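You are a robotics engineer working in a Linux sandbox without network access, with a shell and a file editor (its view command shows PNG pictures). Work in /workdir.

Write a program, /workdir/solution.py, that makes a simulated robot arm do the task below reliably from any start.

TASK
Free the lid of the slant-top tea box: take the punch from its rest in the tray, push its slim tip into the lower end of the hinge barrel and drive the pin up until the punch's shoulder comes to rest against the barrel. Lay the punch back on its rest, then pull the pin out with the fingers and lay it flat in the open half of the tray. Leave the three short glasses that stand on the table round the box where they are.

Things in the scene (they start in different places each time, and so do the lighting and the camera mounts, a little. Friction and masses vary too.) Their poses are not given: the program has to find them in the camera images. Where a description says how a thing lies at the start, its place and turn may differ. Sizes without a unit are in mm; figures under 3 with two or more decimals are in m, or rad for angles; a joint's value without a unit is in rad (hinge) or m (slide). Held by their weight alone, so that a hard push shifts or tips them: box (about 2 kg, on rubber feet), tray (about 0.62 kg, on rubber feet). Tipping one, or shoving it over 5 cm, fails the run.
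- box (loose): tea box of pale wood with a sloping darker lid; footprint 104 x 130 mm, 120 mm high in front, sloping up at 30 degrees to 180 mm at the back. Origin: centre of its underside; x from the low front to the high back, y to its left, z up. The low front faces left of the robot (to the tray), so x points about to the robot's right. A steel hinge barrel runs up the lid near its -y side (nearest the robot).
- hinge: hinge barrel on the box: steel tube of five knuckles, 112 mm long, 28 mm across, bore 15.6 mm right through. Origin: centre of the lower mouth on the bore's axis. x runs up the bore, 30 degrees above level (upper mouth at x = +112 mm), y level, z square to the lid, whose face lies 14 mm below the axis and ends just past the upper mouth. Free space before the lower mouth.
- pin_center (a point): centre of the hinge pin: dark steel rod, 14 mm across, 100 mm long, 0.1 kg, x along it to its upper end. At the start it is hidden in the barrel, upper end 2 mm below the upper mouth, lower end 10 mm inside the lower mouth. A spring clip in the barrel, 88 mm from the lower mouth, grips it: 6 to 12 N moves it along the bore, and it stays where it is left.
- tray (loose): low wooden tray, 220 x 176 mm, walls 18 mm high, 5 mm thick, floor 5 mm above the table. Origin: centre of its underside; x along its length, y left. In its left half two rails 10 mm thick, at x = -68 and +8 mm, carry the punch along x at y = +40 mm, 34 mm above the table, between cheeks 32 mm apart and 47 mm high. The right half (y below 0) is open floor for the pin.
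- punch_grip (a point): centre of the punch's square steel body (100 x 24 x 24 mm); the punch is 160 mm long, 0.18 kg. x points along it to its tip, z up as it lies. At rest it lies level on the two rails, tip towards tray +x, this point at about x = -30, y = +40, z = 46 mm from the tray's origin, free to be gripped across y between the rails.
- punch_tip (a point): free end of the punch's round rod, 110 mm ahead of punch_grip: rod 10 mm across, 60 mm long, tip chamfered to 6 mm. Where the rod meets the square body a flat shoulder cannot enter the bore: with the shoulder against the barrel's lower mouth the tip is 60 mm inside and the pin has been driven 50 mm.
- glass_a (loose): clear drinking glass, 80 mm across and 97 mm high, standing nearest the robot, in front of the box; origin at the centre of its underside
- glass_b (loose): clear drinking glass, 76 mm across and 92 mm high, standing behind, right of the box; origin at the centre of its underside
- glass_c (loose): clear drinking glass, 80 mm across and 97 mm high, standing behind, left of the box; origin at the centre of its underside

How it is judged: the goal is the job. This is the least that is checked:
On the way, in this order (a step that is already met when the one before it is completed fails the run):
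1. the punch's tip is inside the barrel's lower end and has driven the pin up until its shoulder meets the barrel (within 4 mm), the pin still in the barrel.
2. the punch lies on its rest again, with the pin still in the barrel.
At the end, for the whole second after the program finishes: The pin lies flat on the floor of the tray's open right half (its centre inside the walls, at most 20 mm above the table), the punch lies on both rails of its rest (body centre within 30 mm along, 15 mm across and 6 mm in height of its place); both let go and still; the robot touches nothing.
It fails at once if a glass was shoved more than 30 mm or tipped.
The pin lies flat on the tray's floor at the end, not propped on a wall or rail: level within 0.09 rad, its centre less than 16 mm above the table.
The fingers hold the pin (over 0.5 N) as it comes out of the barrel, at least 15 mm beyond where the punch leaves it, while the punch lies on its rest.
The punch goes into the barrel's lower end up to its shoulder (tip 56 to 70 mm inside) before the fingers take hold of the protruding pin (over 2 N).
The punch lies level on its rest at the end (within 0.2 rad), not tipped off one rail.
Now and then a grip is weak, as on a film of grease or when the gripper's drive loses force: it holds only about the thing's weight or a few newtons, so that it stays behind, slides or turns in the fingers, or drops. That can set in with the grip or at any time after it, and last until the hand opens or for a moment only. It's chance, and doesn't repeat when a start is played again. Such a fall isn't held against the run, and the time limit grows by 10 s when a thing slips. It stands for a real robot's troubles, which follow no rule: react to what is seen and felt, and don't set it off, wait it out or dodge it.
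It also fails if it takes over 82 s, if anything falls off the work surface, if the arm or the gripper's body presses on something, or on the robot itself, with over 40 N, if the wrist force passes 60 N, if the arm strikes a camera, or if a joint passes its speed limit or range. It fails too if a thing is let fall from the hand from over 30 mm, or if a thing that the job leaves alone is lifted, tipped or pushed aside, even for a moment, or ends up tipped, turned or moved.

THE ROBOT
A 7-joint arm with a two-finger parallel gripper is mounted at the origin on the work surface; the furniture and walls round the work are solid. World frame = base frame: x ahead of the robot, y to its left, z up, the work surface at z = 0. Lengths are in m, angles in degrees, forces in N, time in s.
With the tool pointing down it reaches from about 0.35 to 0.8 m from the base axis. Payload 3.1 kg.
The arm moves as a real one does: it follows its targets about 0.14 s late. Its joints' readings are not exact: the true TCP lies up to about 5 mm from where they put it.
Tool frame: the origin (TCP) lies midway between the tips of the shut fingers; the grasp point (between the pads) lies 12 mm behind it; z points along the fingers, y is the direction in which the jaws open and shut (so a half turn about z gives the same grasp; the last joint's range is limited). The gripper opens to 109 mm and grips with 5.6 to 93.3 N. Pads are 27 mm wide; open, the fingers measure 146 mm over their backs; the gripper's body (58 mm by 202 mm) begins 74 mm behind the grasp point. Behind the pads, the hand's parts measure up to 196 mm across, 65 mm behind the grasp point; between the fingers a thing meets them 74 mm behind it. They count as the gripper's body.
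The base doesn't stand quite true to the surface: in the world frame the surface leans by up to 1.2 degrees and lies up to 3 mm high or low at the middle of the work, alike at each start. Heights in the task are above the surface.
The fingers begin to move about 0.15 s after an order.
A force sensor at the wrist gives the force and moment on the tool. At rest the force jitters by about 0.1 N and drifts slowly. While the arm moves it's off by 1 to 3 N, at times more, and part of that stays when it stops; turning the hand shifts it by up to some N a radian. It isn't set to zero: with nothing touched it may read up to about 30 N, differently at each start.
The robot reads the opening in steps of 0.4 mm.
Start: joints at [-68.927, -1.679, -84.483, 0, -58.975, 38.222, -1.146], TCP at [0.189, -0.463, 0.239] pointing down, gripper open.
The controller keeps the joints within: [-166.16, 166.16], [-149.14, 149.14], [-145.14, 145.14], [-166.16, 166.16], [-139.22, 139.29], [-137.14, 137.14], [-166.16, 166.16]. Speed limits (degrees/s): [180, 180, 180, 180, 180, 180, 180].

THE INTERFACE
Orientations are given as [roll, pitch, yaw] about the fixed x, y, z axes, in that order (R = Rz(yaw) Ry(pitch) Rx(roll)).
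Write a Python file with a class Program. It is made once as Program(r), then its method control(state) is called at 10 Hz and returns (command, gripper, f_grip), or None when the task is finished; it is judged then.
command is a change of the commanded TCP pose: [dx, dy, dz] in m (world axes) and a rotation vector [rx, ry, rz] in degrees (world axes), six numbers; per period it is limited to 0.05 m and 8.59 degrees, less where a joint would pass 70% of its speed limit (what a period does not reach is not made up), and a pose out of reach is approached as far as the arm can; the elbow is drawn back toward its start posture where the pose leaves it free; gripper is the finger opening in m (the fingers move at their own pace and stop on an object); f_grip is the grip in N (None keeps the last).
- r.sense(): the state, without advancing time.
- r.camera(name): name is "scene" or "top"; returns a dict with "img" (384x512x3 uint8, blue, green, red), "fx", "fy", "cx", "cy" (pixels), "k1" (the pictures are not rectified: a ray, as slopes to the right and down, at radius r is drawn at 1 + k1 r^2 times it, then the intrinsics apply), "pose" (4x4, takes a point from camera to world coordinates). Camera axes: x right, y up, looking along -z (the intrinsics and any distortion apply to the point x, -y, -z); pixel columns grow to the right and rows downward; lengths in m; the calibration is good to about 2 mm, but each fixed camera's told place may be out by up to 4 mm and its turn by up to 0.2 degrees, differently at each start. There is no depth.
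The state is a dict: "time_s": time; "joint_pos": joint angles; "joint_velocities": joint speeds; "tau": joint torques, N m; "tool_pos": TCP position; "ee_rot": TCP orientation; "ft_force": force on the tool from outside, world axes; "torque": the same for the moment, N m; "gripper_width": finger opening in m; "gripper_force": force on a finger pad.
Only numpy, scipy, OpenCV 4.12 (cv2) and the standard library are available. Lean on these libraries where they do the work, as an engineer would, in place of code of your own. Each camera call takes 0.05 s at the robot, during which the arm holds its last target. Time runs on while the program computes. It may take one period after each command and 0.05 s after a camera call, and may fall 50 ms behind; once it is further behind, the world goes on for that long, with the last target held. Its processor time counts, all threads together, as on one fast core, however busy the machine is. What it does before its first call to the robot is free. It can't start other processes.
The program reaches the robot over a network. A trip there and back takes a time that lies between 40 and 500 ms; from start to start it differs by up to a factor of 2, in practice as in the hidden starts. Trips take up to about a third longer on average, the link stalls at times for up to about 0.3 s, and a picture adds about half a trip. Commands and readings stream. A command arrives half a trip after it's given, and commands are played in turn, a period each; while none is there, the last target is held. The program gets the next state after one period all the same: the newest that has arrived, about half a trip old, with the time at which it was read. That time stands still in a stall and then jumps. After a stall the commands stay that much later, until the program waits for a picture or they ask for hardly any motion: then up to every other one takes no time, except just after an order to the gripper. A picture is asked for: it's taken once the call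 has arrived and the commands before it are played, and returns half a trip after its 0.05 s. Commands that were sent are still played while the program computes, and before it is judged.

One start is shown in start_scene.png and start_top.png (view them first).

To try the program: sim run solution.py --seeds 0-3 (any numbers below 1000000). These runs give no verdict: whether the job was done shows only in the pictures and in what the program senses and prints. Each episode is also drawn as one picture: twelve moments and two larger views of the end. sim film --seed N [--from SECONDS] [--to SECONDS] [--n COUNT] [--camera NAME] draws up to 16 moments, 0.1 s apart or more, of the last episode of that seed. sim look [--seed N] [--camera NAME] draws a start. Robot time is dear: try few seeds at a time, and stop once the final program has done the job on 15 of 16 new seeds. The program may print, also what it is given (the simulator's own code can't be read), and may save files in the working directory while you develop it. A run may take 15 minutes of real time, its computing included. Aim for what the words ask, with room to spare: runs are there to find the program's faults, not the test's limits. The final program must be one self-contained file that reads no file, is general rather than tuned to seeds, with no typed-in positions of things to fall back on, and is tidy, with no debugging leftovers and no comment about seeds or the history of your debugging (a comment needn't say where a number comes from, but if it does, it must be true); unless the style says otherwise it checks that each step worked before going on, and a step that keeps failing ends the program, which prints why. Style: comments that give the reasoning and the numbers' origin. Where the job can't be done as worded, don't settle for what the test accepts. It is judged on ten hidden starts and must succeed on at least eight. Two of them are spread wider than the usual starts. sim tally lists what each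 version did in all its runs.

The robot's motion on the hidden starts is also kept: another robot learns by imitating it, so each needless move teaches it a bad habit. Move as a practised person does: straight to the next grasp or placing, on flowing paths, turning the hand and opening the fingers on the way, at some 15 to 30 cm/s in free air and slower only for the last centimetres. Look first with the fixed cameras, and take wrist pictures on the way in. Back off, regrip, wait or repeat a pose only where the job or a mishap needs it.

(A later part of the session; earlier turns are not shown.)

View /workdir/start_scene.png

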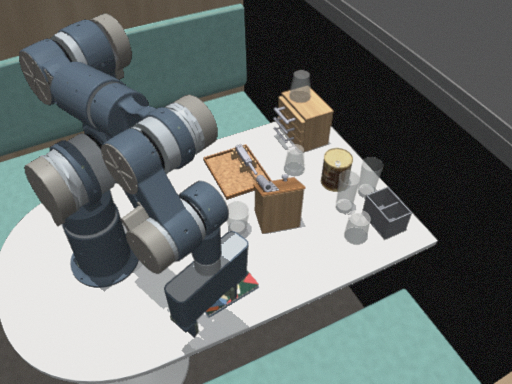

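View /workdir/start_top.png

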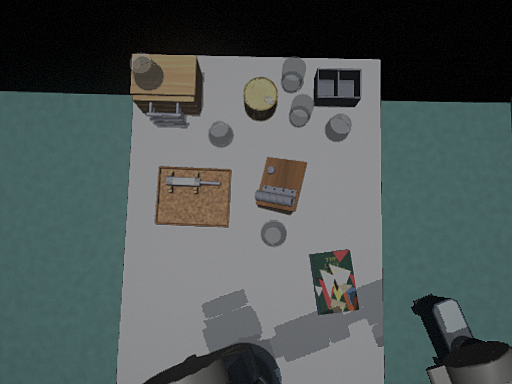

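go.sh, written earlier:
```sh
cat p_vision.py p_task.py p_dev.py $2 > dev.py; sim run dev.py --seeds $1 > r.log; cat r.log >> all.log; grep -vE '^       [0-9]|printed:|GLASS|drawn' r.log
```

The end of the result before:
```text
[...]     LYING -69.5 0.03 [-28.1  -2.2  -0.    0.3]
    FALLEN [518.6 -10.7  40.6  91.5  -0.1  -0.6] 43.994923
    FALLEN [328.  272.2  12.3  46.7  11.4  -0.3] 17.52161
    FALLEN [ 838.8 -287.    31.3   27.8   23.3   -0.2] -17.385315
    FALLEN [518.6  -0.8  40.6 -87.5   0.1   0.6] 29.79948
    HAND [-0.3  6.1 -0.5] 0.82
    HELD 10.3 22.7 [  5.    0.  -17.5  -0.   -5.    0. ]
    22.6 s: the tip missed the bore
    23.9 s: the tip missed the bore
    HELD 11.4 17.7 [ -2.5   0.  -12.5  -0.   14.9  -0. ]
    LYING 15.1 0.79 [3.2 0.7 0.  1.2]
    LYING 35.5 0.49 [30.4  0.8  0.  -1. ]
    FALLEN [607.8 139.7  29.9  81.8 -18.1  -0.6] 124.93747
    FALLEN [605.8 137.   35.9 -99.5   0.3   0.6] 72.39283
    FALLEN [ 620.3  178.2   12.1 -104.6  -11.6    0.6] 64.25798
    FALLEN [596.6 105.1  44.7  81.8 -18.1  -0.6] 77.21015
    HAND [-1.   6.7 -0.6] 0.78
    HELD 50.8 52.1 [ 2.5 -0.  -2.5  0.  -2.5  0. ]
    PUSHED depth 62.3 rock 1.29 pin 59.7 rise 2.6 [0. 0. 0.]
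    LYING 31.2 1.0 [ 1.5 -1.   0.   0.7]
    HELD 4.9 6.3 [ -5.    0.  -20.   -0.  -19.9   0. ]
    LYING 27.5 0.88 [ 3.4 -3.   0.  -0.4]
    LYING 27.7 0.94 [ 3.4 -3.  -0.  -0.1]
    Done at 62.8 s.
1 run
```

```bash
cd /workdir && ls && cat p_vision.py
```

```bash
cd /workdir && cat p_task.py
```

```bash
cd /workdir && cat p_dev.py inj.py inj.json go.sh ed.py summ.py t4.py rl.py t1.py; sim tally
```

```text
a.log
all.log
b.log
cal.py
cal2.py
cal3.py
cal4.py
cap.log
cap.py
data
dev.py
ed.py
exp1.py
exp2.py
go.sh
inj.json
inj.n
inj.py
m_s.png
m_t.png
mont.py
p_dev.py
p_task.py
p_vision.py
pics
pl.py
plateau.py
r.log
rl.py
sh.py
show2.py
show3.py
start_scene.png
start_top.png
summ.py
t1.py
t10.py
t2.py
t3.py
t4.py
t5.py
t6.py
t7.py
t8.py
t9.py
vis.py
z.png
z2.png
z_0.34577.png
z_0.35444.png
z_0.35472.png
z_0.36827.png
z_0.37237.png
zoom.py
from collections import namedtuple
from itertools import product

import cv2
import numpy as np
from numpy.linalg import inv, norm
from scipy.interpolate import interp1d
from scipy.optimize import least_squares
from scipy.signal import convolve
from scipy.spatial import ConvexHull
from scipy.spatial.transform import Rotation

MM = 1e-3
DEG = np.pi / 180
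PERIOD = 0.1


# ---------------------------------------------------------------- geometry

def frame(x=0.0, y=0.0, z=0.0, yaw=0.0, pitch=0.0, roll=0.0):
    """4x4 pose with R = Rz(yaw) Ry(pitch) Rx(roll); a positive pitch lowers the x axis."""
    (cy, cp, cr), (sy, sp, sr) = np.cos([yaw, pitch, roll]), np.sin([yaw, pitch, roll])
    return np.array([[cy * cp, cy * sp * sr - sy * cr, cy * sp * cr + sy * sr, x],
                     [sy * cp, sy * sp * sr + cy * cr, sy * sp * cr - cy * sr, y],
                     [-sp, cp * sr, cp * cr, z],
                     [0.0, 0.0, 0.0, 1.0]])


def coordinates(pose):
    """The six numbers that frame() turns into this pose."""
    return np.r_[pose[:3, 3], Rotation.from_matrix(pose[:3, :3]).as_euler("ZYX")]


def transform(pose, points):
    return np.asarray(points) @ pose[:3, :3].T + pose[:3, 3]


def nudged(pose, change):
    """The pose shifted by change[:3] and turned about its own origin by change[3:], in world axes."""
    out = pose.copy()
    out[:3, :3] = frame(0, 0, 0, *change[3:])[:3, :3] @ pose[:3, :3]
    out[:3, 3] += change[:3]
    return out


def grid(*axes):
    return np.stack(np.meshgrid(*axes, indexing="ij"), -1).reshape(-1, len(axes))


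class Part:
    """A convex piece of a model, from its corners in mm. Untraced parts only hide what is behind."""

    def __init__(self, corners, material, place=np.eye(4), traced=True):
        self.corners = transform(place, np.array(list(corners), float) * MM)
        self.faces = np.unique(ConvexHull(self.corners).equations.round(7), axis=0)
        self.material, self.traced = material, traced

    def hit(self, origin, rays):
        """Distance along each ray to the part, infinite for a miss."""
        slope = rays @ self.faces[:, :3].T
        slope[slope == 0] = 1e-12
        reach = -(self.faces[:, :3] @ origin + self.faces[:, 3]) / slope
        enter = np.where(slope < 0, reach, -np.inf).max(1)
        leave = np.where(slope > 0, reach, np.inf).min(1)
        return np.where(enter < leave, enter, np.inf)

    def gap(self, points):
        """Lower bound of each point's distance from the part, negative inside."""
        return (points @ self.faces[:, :3].T + self.faces[:, 3]).max(-1)


def rod(*rings):
    """Corners of a round piece along x, from (x, radius) pairs."""
    return [(x, r * np.cos(a), r * np.sin(a)) for x, r in rings for a in np.arange(16) * np.pi / 8]


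# Sizes are the task's. Those it leaves out (the barrel's place on the box, lid, leaf, knob, the
# hand's outline) were measured by fitting these models to practice pictures.
HINGE = frame(-58.3 * MM, -45.6 * MM, 140.4 * MM, pitch=-30 * DEG)   # in the box's frame
BOX = [Part([(x, y, z) for x in (-51, 51) for y in (-64, 64) for z in (0, 146 + x * 30 / 51)], "wood"),
       Part(product((-5.8, 116.2), (-22.7, 113.4), (-19.3, -14)), "wood", HINGE),        # lid
       Part(rod((0, 14.4), (112, 14.4)), "steel", HINGE),                            # barrel
       Part(product((4.2, 109.2), (0, 33.2), (-14, -12)), "steel", HINGE),               # leaf
       Part(product((12, 36), (64, 88), (-14, 8)), "steel", HINGE, traced=False)]    # knob
TRAY = [Part(product((-110, 110), (-88, 88), (0, 18)), "wood")]
TRAY_SOLIDS = ([Part(product((x - 2.5, x + 2.5), (-88, 88), (0, 18)), "wood") for x in (-107.5, 107.5)]
               + [Part(product((-110, 110), (y - 2.5, y + 2.5), (0, 18)), "wood") for y in (-85.5, 85.5)]
               + [Part(product((x - 5, x + 5), (10, 70), (0, 47)), "wood") for x in (-68, 8)])
TRAY_FLOOR = Part(product((-110, 110), (-88, 88), (-50, 5)), "wood")
PUNCH = [Part(product((-50, 50), (-12, 12), (-12, 12)), "steel"),
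         Part(rod((50, 5), (108, 5), (110, 3)), "steel")]
PIN = [Part(rod((-50, 7), (50, 7)), "steel")]
GLASSES = [[Part(rod((0, foot), (95, rim)), "glass", frame(pitch=-90 * DEG))] for foot, rim in ((30, 39), (39, 30))]
GLASS_ROOM = Part(rod((0, 42), (99, 42)), "glass", frame(pitch=-90 * DEG))
REST = frame(-30 * MM, 40 * MM, 46 * MM)                             # the punch, in the tray's frame


def hand_model(opening):
    """The gripper in the hand frame: the tool frame turned over about y, so z runs up the fingers."""
    w = opening / MM / 2
    arc = np.arange(4) * 30 * DEG
    section = [(i * (13 + 15 * np.cos(a)), j * (85.5 + 15 * np.sin(a)))
               for a in arc for i in (-1, 1) for j in (-1, 1)]
    parts = [Part([(x, y, z) for x, y in section for z in (93, 196)], "hand"),
             Part([(x, y, z) for x, y in section for z in (195, 196.1)], "hand", traced=False)]   # pale back
    for side in (-1, 1):
        parts.append(Part(product((-14, 14), (side * (w + 9.5), side * (w + 17.2)), (0, 82)), "hand"))
        parts.append(Part(product((-14, 14), (side * (w + 0.5), side * (w + 10)), (0, 43)), "hand"))
    slides = max(w + 46, 54)
    parts.append(Part(product((-22, 22), (-slides, slides), (77, 93)), "hand", traced=False))
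    parts.append(Part(product((-26, 26), (-26, 26), (190, 320)), "hand", traced=False))   # wrist
    return parts


# The work surface in the world frame, the same at each start.
TABLE = frame(0.55, 0, -1.1 * MM, pitch=-0.61 * DEG, roll=0.15 * DEG) @ frame(-0.55)
CAMERA_TRIM = {"top": (-0.62, 1.21, 0.9953, 0.001), "scene": (-0.89, -0.28, 0.9916, 0.014)}


# ------------------------------------------------------------------ vision

Body = namedtuple("Body", "parts pose cue", defaults=[None])     # without a cue it is only in the way


class View:
    """One picture with its camera model, and the hand's reported pose and opening at that moment."""

    def __init__(self, name, shot, hand, opening, first=None):
        du, dv, scale, k1 = CAMERA_TRIM[name]
        self.name, self.hand, self.opening, self.first = name, hand, opening, first
        self.pose = first.pose if first else np.array(shot["pose"])
        self.focal = np.array([shot["fx"], shot["fy"]]) * scale
        self.centre = np.array([shot["cx"] + du, shot["cy"] + dv])
        self.k1 = shot["k1"] + k1
        image = shot["img"].astype(np.float32)
        # The grey table fills most of the work area, so its median gives the light's tint.
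        spots = self.project(grid(np.linspace(0.3, 0.75, 25), np.linspace(-0.3, 0.3, 25), [0.0]))
        table = sample(image, spots[None])[0]
        self.tint = first.tint if first else float(np.median(table[:, 2] / (table[:, 0] + 1)))
        # Red minus blue is zero on the table and on steel, lit or shaded, and positive on wood.
        self.wood = image[..., 2] - self.tint * image[..., 0]
        self.grey = image.mean(2)
        self.colour = cv2.GaussianBlur(self.wood / (image[..., 2] + 10), (0, 0), 0.5)
        self.log = np.log(cv2.GaussianBlur(self.grey, (0, 0), 0.5) + 10)
        self.steel = None        # the steel's colour in this light, which survey() reads off the barrel

    def project(self, points):
        local = (points - self.pose[:3, 3]) @ self.pose[:3, :3]
        slope = local[..., :2] / local[..., 2:] * [-1, 1]
        return slope * (1 + self.k1 * (slope ** 2).sum(-1, keepdims=True)) * self.focal + self.centre

    def rays(self, pixels):
        drawn = slope = (pixels - self.centre) / self.focal
        for _ in range(4):
            slope = drawn / (1 + self.k1 * (slope ** 2).sum(-1, keepdims=True))
        return np.c_[slope * [1, -1], -np.ones(len(slope))] @ self.pose[:3, :3].T

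    def nearest(self, pixels, bodies):
        """The part that each pixel shows, and its material."""
        rays = self.rays(pixels)
        parts, depths = [None], [np.full(len(rays), 9.0)]
        for body in bodies:
            origin, local = transform(inv(body.pose), self.pose[:3, 3]), rays @ body.pose[:3, :3]
            parts += body.parts
            depths += [part.hit(origin, local) for part in body.parts]
        front = np.argmin(depths, 0)
        return np.array(parts)[front], np.array([p.material if p else "" for p in parts])[front]

    def outline(self, part, pose, spacing):
        """Evenly spaced points of a part's silhouette: in the model, in the picture, and normals."""
        corners = self.project(transform(pose, part.corners))
        start = cv2.convexHull(corners.astype(np.float32), returnPoints=False)[:, 0]
        end = np.roll(start, -1)
        sides = corners[end] - corners[start]
        lengths = norm(sides, axis=1)
        run = np.r_[0, np.cumsum(lengths)]
        at = np.arange(spacing / 2, run[-1], spacing)
        k = np.searchsorted(run, at) - 1
        share = ((at - run[k]) / lengths[k])[:, None]
        points = part.corners[start[k]] * (1 - share) + part.corners[end[k]] * share
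        pixels = self.project(transform(pose, points))
        return points, pixels, sides[k, ::-1] * [1, -1] / lengths[k, None]

    def open_pixels(self, bodies):
        """1 where none of the bodies is drawn, 0 on them."""
        mask = np.ones(self.grey.shape, np.float32)
        for body in bodies:
            for part in body.parts:
                corners = self.project(transform(body.pose, part.corners)).round().astype(np.int32)
                cv2.fillConvexPoly(mask, cv2.convexHull(corners), 0)
        return mask


def sample(image, pixels):
    return cv2.remap(image, pixels.astype(np.float32), None, cv2.INTER_LINEAR,
                     borderMode=cv2.BORDER_REPLICATE)


def step(image, pixels, normals):
    """Rise of the image across an edge, from one pixel inside it to one pixel outside."""
    return sample(image, pixels + normals) - sample(image, pixels - normals)


# A cue rates pixels as places of an edge with the given outward normal; 1 is a clear edge.

def wood_cue(view, pixels, normals):
    """Wood inside, table or steel outside: blind to shadows on the table."""
    return -step(view.wood, pixels, normals) / 20


def dark_cue(view, pixels, normals):
    """The hand is darker than nearly everything behind it."""
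    return step(view.grey, pixels, normals) / 40


def contrast(brightness, colour):
    """Steps in log brightness and in colour as one number. Colour is by far the less noisy."""
    return np.hypot(brightness / 0.2, colour / 0.03)


def edge_cue(view, pixels, normals):
    """Any edge at all."""
    return contrast(step(view.log, pixels, normals), step(view.colour, pixels, normals))


def steel_cue(view, pixels, normals):
    """An edge with the steel's colour inside, which tells a rod from its shadow in most lights.

    Blur mixes some of the background into a rod only four pixels wide, so that much is forgiven.
    """
    inside, outside = (abs(sample(view.colour, pixels + d * normals) - view.first.steel) for d in (-1.5, 1.5))
    return edge_cue(view, pixels, normals) * np.clip(1.5 - inside / (0.02 + outside / 4), 0, 1)


def pin_cue(view, pixels, normals):
    """The pin is dark steel: darker than the table even in shadow, and never the colour of wood."""
    lighter, redder = (np.maximum(step(image, pixels, normals), 0) for image in (view.log, view.colour))
    not_wood = np.clip((0.35 - sample(view.colour, pixels - 1.5 * normals)) / 0.15, 0, 1)
    return np.hypot(lighter / 0.35, redder / 0.2) * not_wood


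def glass_cue(view, pixels, normals):
    """A glass darkens the table a little, without colouring it."""
    plain = np.prod([abs(sample(view.colour, pixels + d * normals)) < 0.2 for d in (-4, -1.5, 1.5, 4)], 0)
    return step(view.log, pixels, normals) / 0.1 * plain


def new(cue):
    """The cue, for edges that the first picture lacks. Ratios cancel old edges even in a new shadow."""
    def new_cue(view, pixels, normals):
        change = contrast(step(view.log - view.first.log, pixels, normals),
                          step(view.colour - view.first.colour, pixels, normals))
        return np.minimum(cue(view, pixels, normals), change)
    return new_cue


def visible_edges(view, body, bodies, spacing=3.0):
    """Silhouette points of a body that its cue can see, with normals turned as the cue wants them."""
    outlines = [(part, *view.outline(part, body.pose, spacing)) for part in body.parts if part.traced]
    owner = np.concatenate([[part] * len(points) for part, points, _, _ in outlines])
    points, pixels, normals = (np.concatenate([o[i] for o in outlines]) for i in (1, 2, 3))
    probes = np.concatenate([pixels + d * normals for d in (-0.3, -1.2, 0.3, 1.5)])
    parts, materials = (a.reshape(4, -1) for a in view.nearest(probes, bodies))
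    keep = (parts[0] == owner) & (materials[2] != "hand") & (materials[3] != "hand")
    if body.cue is wood_cue:
        wood = materials == "wood"
        keep &= (wood[0] == wood[1]) & (wood[2] == wood[3]) & (wood[0] != wood[2])
        normals = np.where(wood[0, :, None], normals, -normals)
    else:
        keep &= (materials[2] != materials[0]) & (materials[3] != materials[0])
    return points[keep], pixels[keep], normals[keep]


def measure_edges(view, body, bodies, reach):
    """Finds the picture's edge, to a fraction of a pixel, within reach of each silhouette point."""
    points, pixels, normals = visible_edges(view, body, bodies)
    if not len(points):
        return points, pixels, normals, np.zeros(0)
    offsets = np.arange(-reach, reach + 0.01, 0.25)
    across = pixels[:, None] + offsets[:, None] * normals[:, None]
    along = (normals[:, ::-1] * [1, -1])[:, None]
    profile = np.mean([body.cue(view, across + d * along, normals[:, None]) for d in (-1, 0, 1)], 0)
    before, here, after = profile[:, :-2], profile[:, 1:-1], profile[:, 2:]
    peaks = np.where((here > before) & (here >= after), here, 0)
    pick = np.arange(len(points)), (peaks * np.exp(-0.5 * (offsets[1:-1] / reach) ** 2)).argmax(1)
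    vertex = 0.5 * (before - after) / np.minimum(before - 2 * here + after, -1e-6)
    found = offsets[1:-1][pick[1]] + 0.25 * np.clip(vertex[pick], -1, 1)
    weight = np.clip((peaks[pick] - 0.2) / 0.3, 0, 1)          # pixel noise reaches about 0.2
    return points, pixels + found[:, None] * normals, normals, weight


def refine(views, layout, spread, reaches=(3, 2, 1.5)):
    """Fits the parameters of layout(parameters, view) -> bodies to the edges in the views.

    Each parameter has a prior of mean zero and the given spread. Returns the parameters and, for
    each body with a cue, the share of its visible outline that lies within a pixel of an edge.
    """
    spread = np.array(spread)
    x = np.zeros(len(spread))
    for reach in reaches:
        edges = []
        for view in views:
            bodies = layout(x * spread, view)
            edges.append({i: measure_edges(view, body, bodies, reach)
                          for i, body in enumerate(bodies) if body.cue})

        def misses(x):
            for view, found in zip(views, edges):
                bodies = layout(x * spread, view)
                for i, (points, pixels, normals, weight) in found.items():
                    drawn = view.project(transform(bodies[i].pose, points))
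                    yield i, ((drawn - pixels) * normals).sum(1), weight

        def residuals(x):
            # Cauchy loss on the edges only (they scatter by about 0.3 px); the priors stay quadratic.
            scaled = np.concatenate([miss * weight for _, miss, weight in misses(x)]) / (0.3 * reach)
            return np.r_[reach * np.sign(scaled) * np.sqrt(np.log1p(scaled ** 2)), x]

        x = least_squares(residuals, x, method="lm", max_nfev=3 * (len(x) + 1)).x
    hits = {}
    for i, miss, weight in misses(x):
        hits.setdefault(i, []).extend((abs(miss) < 1) & (weight > 0.3))
    return x * spread, [np.mean(h) if h else 0.0 for h in hits.values()]


def evidence(view, body, shifts, mask, spacing=3.0):
    """How well the picture supports the body at each of many world shifts of its pose.

    Each silhouette pixel adds its cue, less 0.4 so that a missing edge counts against the place;
    hidden pixels count neither way.
    """
    _, pixels, normals = visible_edges(view, body, [body], spacing)
    origin = body.pose[:3, 3]
    moved = (view.project(origin + shifts) - view.project(origin))[:, None] + pixels
    moved, normals = moved.astype(np.float32), normals.astype(np.float32)
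    support = np.clip(body.cue(view, moved, normals), 0, 1) - 0.4
    return (support * sample(mask, moved)).sum(1) * spacing


def search(views, parts, cue, poses, shifts, in_the_way):
    """The best supported of the poses, each tried at all the shifts, and its evidence."""
    masks = [view.open_pixels(in_the_way) for view in views]
    scores = np.array([sum(evidence(view, Body(parts, pose, cue), shifts, mask)
                           for view, mask in zip(views, masks)) for pose in poses])
    i, j = np.unravel_index(scores.argmax(), scores.shape)
    return frame(*shifts[j]) @ poses[i], scores[i, j]


def find_wood(top, height, size, steel):
    """Rough pose on the table of a wooden rectangle with a steel bar (x0, x1, y0, y1) on it; mm."""
    cell = 4
    x, y = np.meshgrid(*(np.arange(-(s // 8) - 4, s // 8 + 5) * cell for s in size), indexing="ij")
    template = (abs(x) < size[0] / 2) & (abs(y) < size[1] / 2)
    template &= ~((x > steel[0]) & (x < steel[1]) & (y > steel[2]) & (y < steel[3]))
    # A map of the wood at that height, 0.9 m square, round the middle of the arm's reach.
    axis = np.arange(-112, 113) * cell * MM
    middle = TABLE @ frame(0.55)
    pixels = top.project(transform(middle, grid(axis, axis, [height * MM])))
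    wood = np.clip(sample(top.colour, pixels.reshape(len(axis), -1, 2)) / 0.3, 0, 1)
    best = (np.inf, None)
    for yaw in range(-135, -44, 3):           # both things point about to the robot's right
        turned = cv2.warpAffine(wood, cv2.getRotationMatrix2D((112, 112), -yaw, 1), wood.shape)
        scores = cv2.matchTemplate(turned, template.astype(np.float32), cv2.TM_SQDIFF)
        i, j = np.unravel_index(scores.argmin(), scores.shape)
        if scores[i, j] < best[0]:
            place = frame(axis[i + len(x) // 2], axis[j + len(x[0]) // 2])
            best = (scores[i, j], middle @ frame(yaw=yaw * DEG) @ place)
    return best[1]


def slid(pose, change):
    """The pose moved in its own ground plane by (x, y, yaw)."""
    return pose @ frame(change[0], change[1], 0, change[2])


def survey(views):
    """Poses of box, tray and punch in the first pictures, and how well each one fits.

    The cameras' own errors are fitted too, and their poses corrected, so that both agree on where
    things are. The priors follow from the told limits of 4 mm and 0.2 degrees.
    """
    box = find_wood(views[0], 155, (108, 136), (-60, 38, -60, -13))
    tray = find_wood(views[0], 18, (220, 176), (-80, 20, 28, 52))

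    def things(x):
        return slid(box, x[:3]), slid(tray, x[3:6]), slid(slid(tray, x[3:6]) @ REST, x[6:9])

    def true_pose(x, view):
        return nudged(view.pose, x[9:].reshape(2, 6)[views.index(view)])

    def layout(x, view):
        shift = view.pose @ inv(true_pose(x, view))
        return [Body(parts, shift @ pose, wood_cue) for parts, pose in zip((BOX, TRAY, PUNCH), things(x))]

    spread = [0.02, 0.02, 0.1] * 2 + [4 * MM, 2 * MM, 1 * DEG] + ([2.3 * MM] * 3 + [0.12 * DEG] * 3) * 2
    x, fits = refine(views, layout, spread, (5, 3, 2, 1.5))
    for view in views:
        view.pose = true_pose(x, view)
        ridge = transform(things(x)[0] @ HINGE, grid(np.linspace(20, 90, 12), [-3, 0, 3], [12]) * MM)
        view.steel = float(np.median(sample(view.colour, view.project(ridge)[None])))
    return things(x), fits


def hand_body(view, error, cue=None):
    return Body(hand_model(view.opening), nudged(view.hand, error), cue)


def locate_hand(views, error, spread, others):
    """The hand's seen pose less its reported one, starting from an earlier value; and the fit."""
    spread = np.array([spread, spread, 1 * MM])         # heights come from the table, so vary less
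    shifts = grid(np.linspace(-3, 3, 11), np.linspace(-3, 3, 11), [-2, 0, 2]) * spread
    hands = {view: hand_body(view, error, dark_cue) for view in views}
    scores = sum(evidence(view, hands[view], shifts, view.open_pixels([])) for view in views)
    start = np.r_[shifts[(scores - ((shifts / spread) ** 2).sum(1)).argmax()], 0, 0, 0]

    def layout(x, view):
        return [hands[view]._replace(pose=nudged(view.hand, error + start + x))] + others

    x, (fit,) = refine(views, layout, [*spread / 2] + [0.05 * DEG] * 3, (2, 1.5))
    return error + start + x, fit


def locate_held(views, error, parts, cue, grip, turns, margin, others):
    """Pose in the hand of the thing held: `grip`, unless another has `margin` more evidence.

    Flat pads leave it three ways to slip: along x, along z, and turning about the jaws' axis.
    """
    hand = nudged(views[-1].hand, error)
    hands = {view: hand_body(view, error) for view in views}
    in_the_way = [hands[views[-1]]] + others

    def best(turns, along, down):
        poses = [hand @ grip @ frame(pitch=turn * DEG) for turn in turns]
        return search(views, parts, cue, poses, grid(along, [0], down) * MM @ (hand @ grip)[:3, :3].T, in_the_way)

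    _, unmoved = best([-1, 0, 1], [-1.5, 0, 1.5], [-1.5, 0, 1.5])
    pose, score = best(turns, np.arange(-30, 8, 2.5), np.arange(-20, 3, 2.5))
    print("HELD", round(unmoved, 1), round(score, 1), coordinates(inv(grip) @ inv(hand) @ pose) * [1000, 1000, 1000, 57, 57, 57])
    if score < unmoved + margin:
        return grip

    def slipped(x):
        return frame(x[0], 0, x[1]) @ inv(hand) @ pose @ frame(pitch=x[2])

    def layout(x, view):
        return [Body(parts, nudged(view.hand, error) @ slipped(x), cue), hands[view]] + others

    return slipped(refine(views, layout, [1 * MM, 1 * MM, 0.7 * DEG], (1.5, 1.5))[0])


def rocked(box, angle):
    """The box tipped back over its rear feet."""
    return box @ frame(50 * MM) @ frame(pitch=angle) @ frame(-50 * MM)


def relocate(views, error, box, tray):
    """Box and tray after a possible shove, and how far the box is tipped back."""
    hands = {view: hand_body(view, error) for view in views}

    def layout(x, view):
        return [Body(BOX, rocked(slid(box, x), x[3]), wood_cue), Body(TRAY, slid(tray, x[4:]), wood_cue),
                hands[view]]

    x, _ = refine(views, layout, [3 * MM, 3 * MM, 2 * DEG, 3 * DEG, 2 * MM, 2 * MM, 1 * DEG], (5, 2.5, 1.5))
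    return slid(box, x), slid(tray, x[4:]), x[3]


def pin_depth(top, box):
    """How far the pin's lower end is up the bore, from where its upper end shows; None if unseen."""
    hinge = box @ HINGE
    xs = np.arange(108, 225, 0.5) * MM
    axis, left, right = (top.project(transform(hinge, grid(xs, [y * MM], [0]))) for y in (0, 7, -7))
    across = (left - right) / norm(left - right, axis=1, keepdims=True)
    flanks = np.minimum(pin_cue(top, left[None], across), pin_cue(top, right[None], -across))[0]
    rough = np.cumsum(np.clip(flanks, 0, 1) - 0.4)
    if rough.max() < 4:
        return None
    along = np.gradient(axis, axis=0)
    end = dark_cue(top, axis[None], along / norm(along, axis=1, keepdims=True))[0]
    end[abs(xs - xs[rough.argmax()]) > 8 * MM] = 0
    # The slanted end face shows 2.3 mm past the axis's end (measured on pins driven to the shoulder).
    return xs[end.argmax()] - 102.3 * MM


def locate_lying(views, parts, cue, pose, reach, in_the_way):
    """A thing that should lie level within reach = (along, across, yaw) of a pose; and the fit."""
    along, across, yaw = (np.arange(-n, n + 1) * unit for r, unit in zip(reach, (2 * MM, 2 * MM, 3 * DEG))
                          for n in [round(r / unit)])
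    start, score = search(views, parts, cue, [pose @ frame(yaw=a) for a in yaw],
                          grid(along, across, [0]) @ pose[:3, :3].T, in_the_way)
    x, (fit,) = refine(views, lambda x, view: [Body(parts, slid(start, x), cue)] + in_the_way,
                       [2 * MM, 1.5 * MM, 1.5 * DEG], (1.5, 1.5))
    print("LYING", round(score, 1), round(fit, 2), coordinates(inv(pose) @ slid(start, x))[:4] * [1000, 1000, 1000, 57])
    return slid(start, x), score


def locate_fallen(views, parts, cue, radius, in_the_way):
    """Pose of a thing that lies anywhere, flat or propped on something, and the evidence for it."""
    top, cue = views[0], new(cue)
    # The top camera alone proposes places and directions, where the picture has changed...
    places = transform(TABLE, grid(np.arange(0.25, 0.85, 0.004), np.arange(-0.42, 0.42, 0.004), [radius]))
    change = abs(top.log - top.first.log) + abs(top.colour - top.first.colour)
    change = cv2.dilate(cv2.morphologyEx(change, cv2.MORPH_TOPHAT, np.ones((15, 15))), np.ones((3, 3)))
    places = places[np.argsort(-sample(change, top.project(places)[None])[0])[:2500]]
    middle, mask = TABLE @ frame(0.55, 0, radius), top.open_pixels(in_the_way)
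    yaws = np.arange(0, 360 if parts is PUNCH else 180, 5) * DEG
    scores = np.array([evidence(top, Body(parts, middle @ frame(yaw=yaw), cue), places - middle[:3, 3], mask, 5.0)
                       for yaw in yaws])
    # ...and both cameras then settle height and slope, sliding each along the top camera's ray.
    found = []
    for _ in range(4):
        i, j = np.unravel_index(scores.argmax(), scores.shape)
        start = frame(*places[j] - middle[:3, 3]) @ middle @ frame(yaw=yaws[i])
        scores[np.ix_(np.cos(yaws - yaws[i]) > 0.9, norm(places - places[j], axis=1) < 0.04)] = -np.inf
        ray = top.pose[:3, 3] - places[j]
        axes = np.array([start[:3, 0], start[:3, 1], ray / ray[2]])
        shifts = grid(np.arange(-12, 13, 3), [-2, 0, 2], np.arange(0, 46, 3)) * MM @ axes
        poses = [start @ frame(yaw=a * DEG, pitch=b * DEG) for a, b in product((-2, 0, 2), range(-24, 25, 6))]
        found.append(search(views, parts, cue, poses, shifts, in_the_way))
        print("FALLEN", coordinates(found[-1][0]) * [1000, 1000, 1000, 57, 57, 57], found[-1][1])
    start, score = max(found, key=lambda candidate: candidate[1])
    x, _ = refine(views, lambda x, view: [Body(parts, start @ frame(*x), cue)] + in_the_way,
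                  [2 * MM] * 3 + [2 * DEG] * 2, (2, 1.5))
    pose = start @ frame(*x)
    # Lying on the table or the tray's floor is likely, and gives the height better than pictures do.
    level = coordinates(inv(TABLE) @ pose)
    if level[2] < radius + 8 * MM and abs(level[4]) < 5 * DEG:
        pose = TABLE @ frame(level[0], level[1], radius, level[3])
    return pose, score


def locate_glasses(views, others):
    """Upright cylinders round the five most glass-like outlines: the three short glasses and two tall."""
    places = grid(np.arange(-0.3, 0.32, 0.005), np.arange(-0.42, 0.42, 0.005), [0])
    middle, scores = TABLE @ frame(0.55), 0
    for view in views:
        mask = view.open_pixels(others)
        scores = scores + np.maximum(0, [evidence(view, Body(shape, middle, glass_cue), places @ middle[:3, :3].T, mask, 4.0)
                                    for shape in GLASSES])
    scores, glasses = scores.max(0), []
    for _ in range(6):
        best = places[scores.argmax()]
        print("GLASS", best * 1000 + [550, 0, 0], scores.max())
        glasses.append(middle @ frame(*best))
        scores[norm(places - best, axis=1) < 0.06] = -np.inf
    return glasses
```

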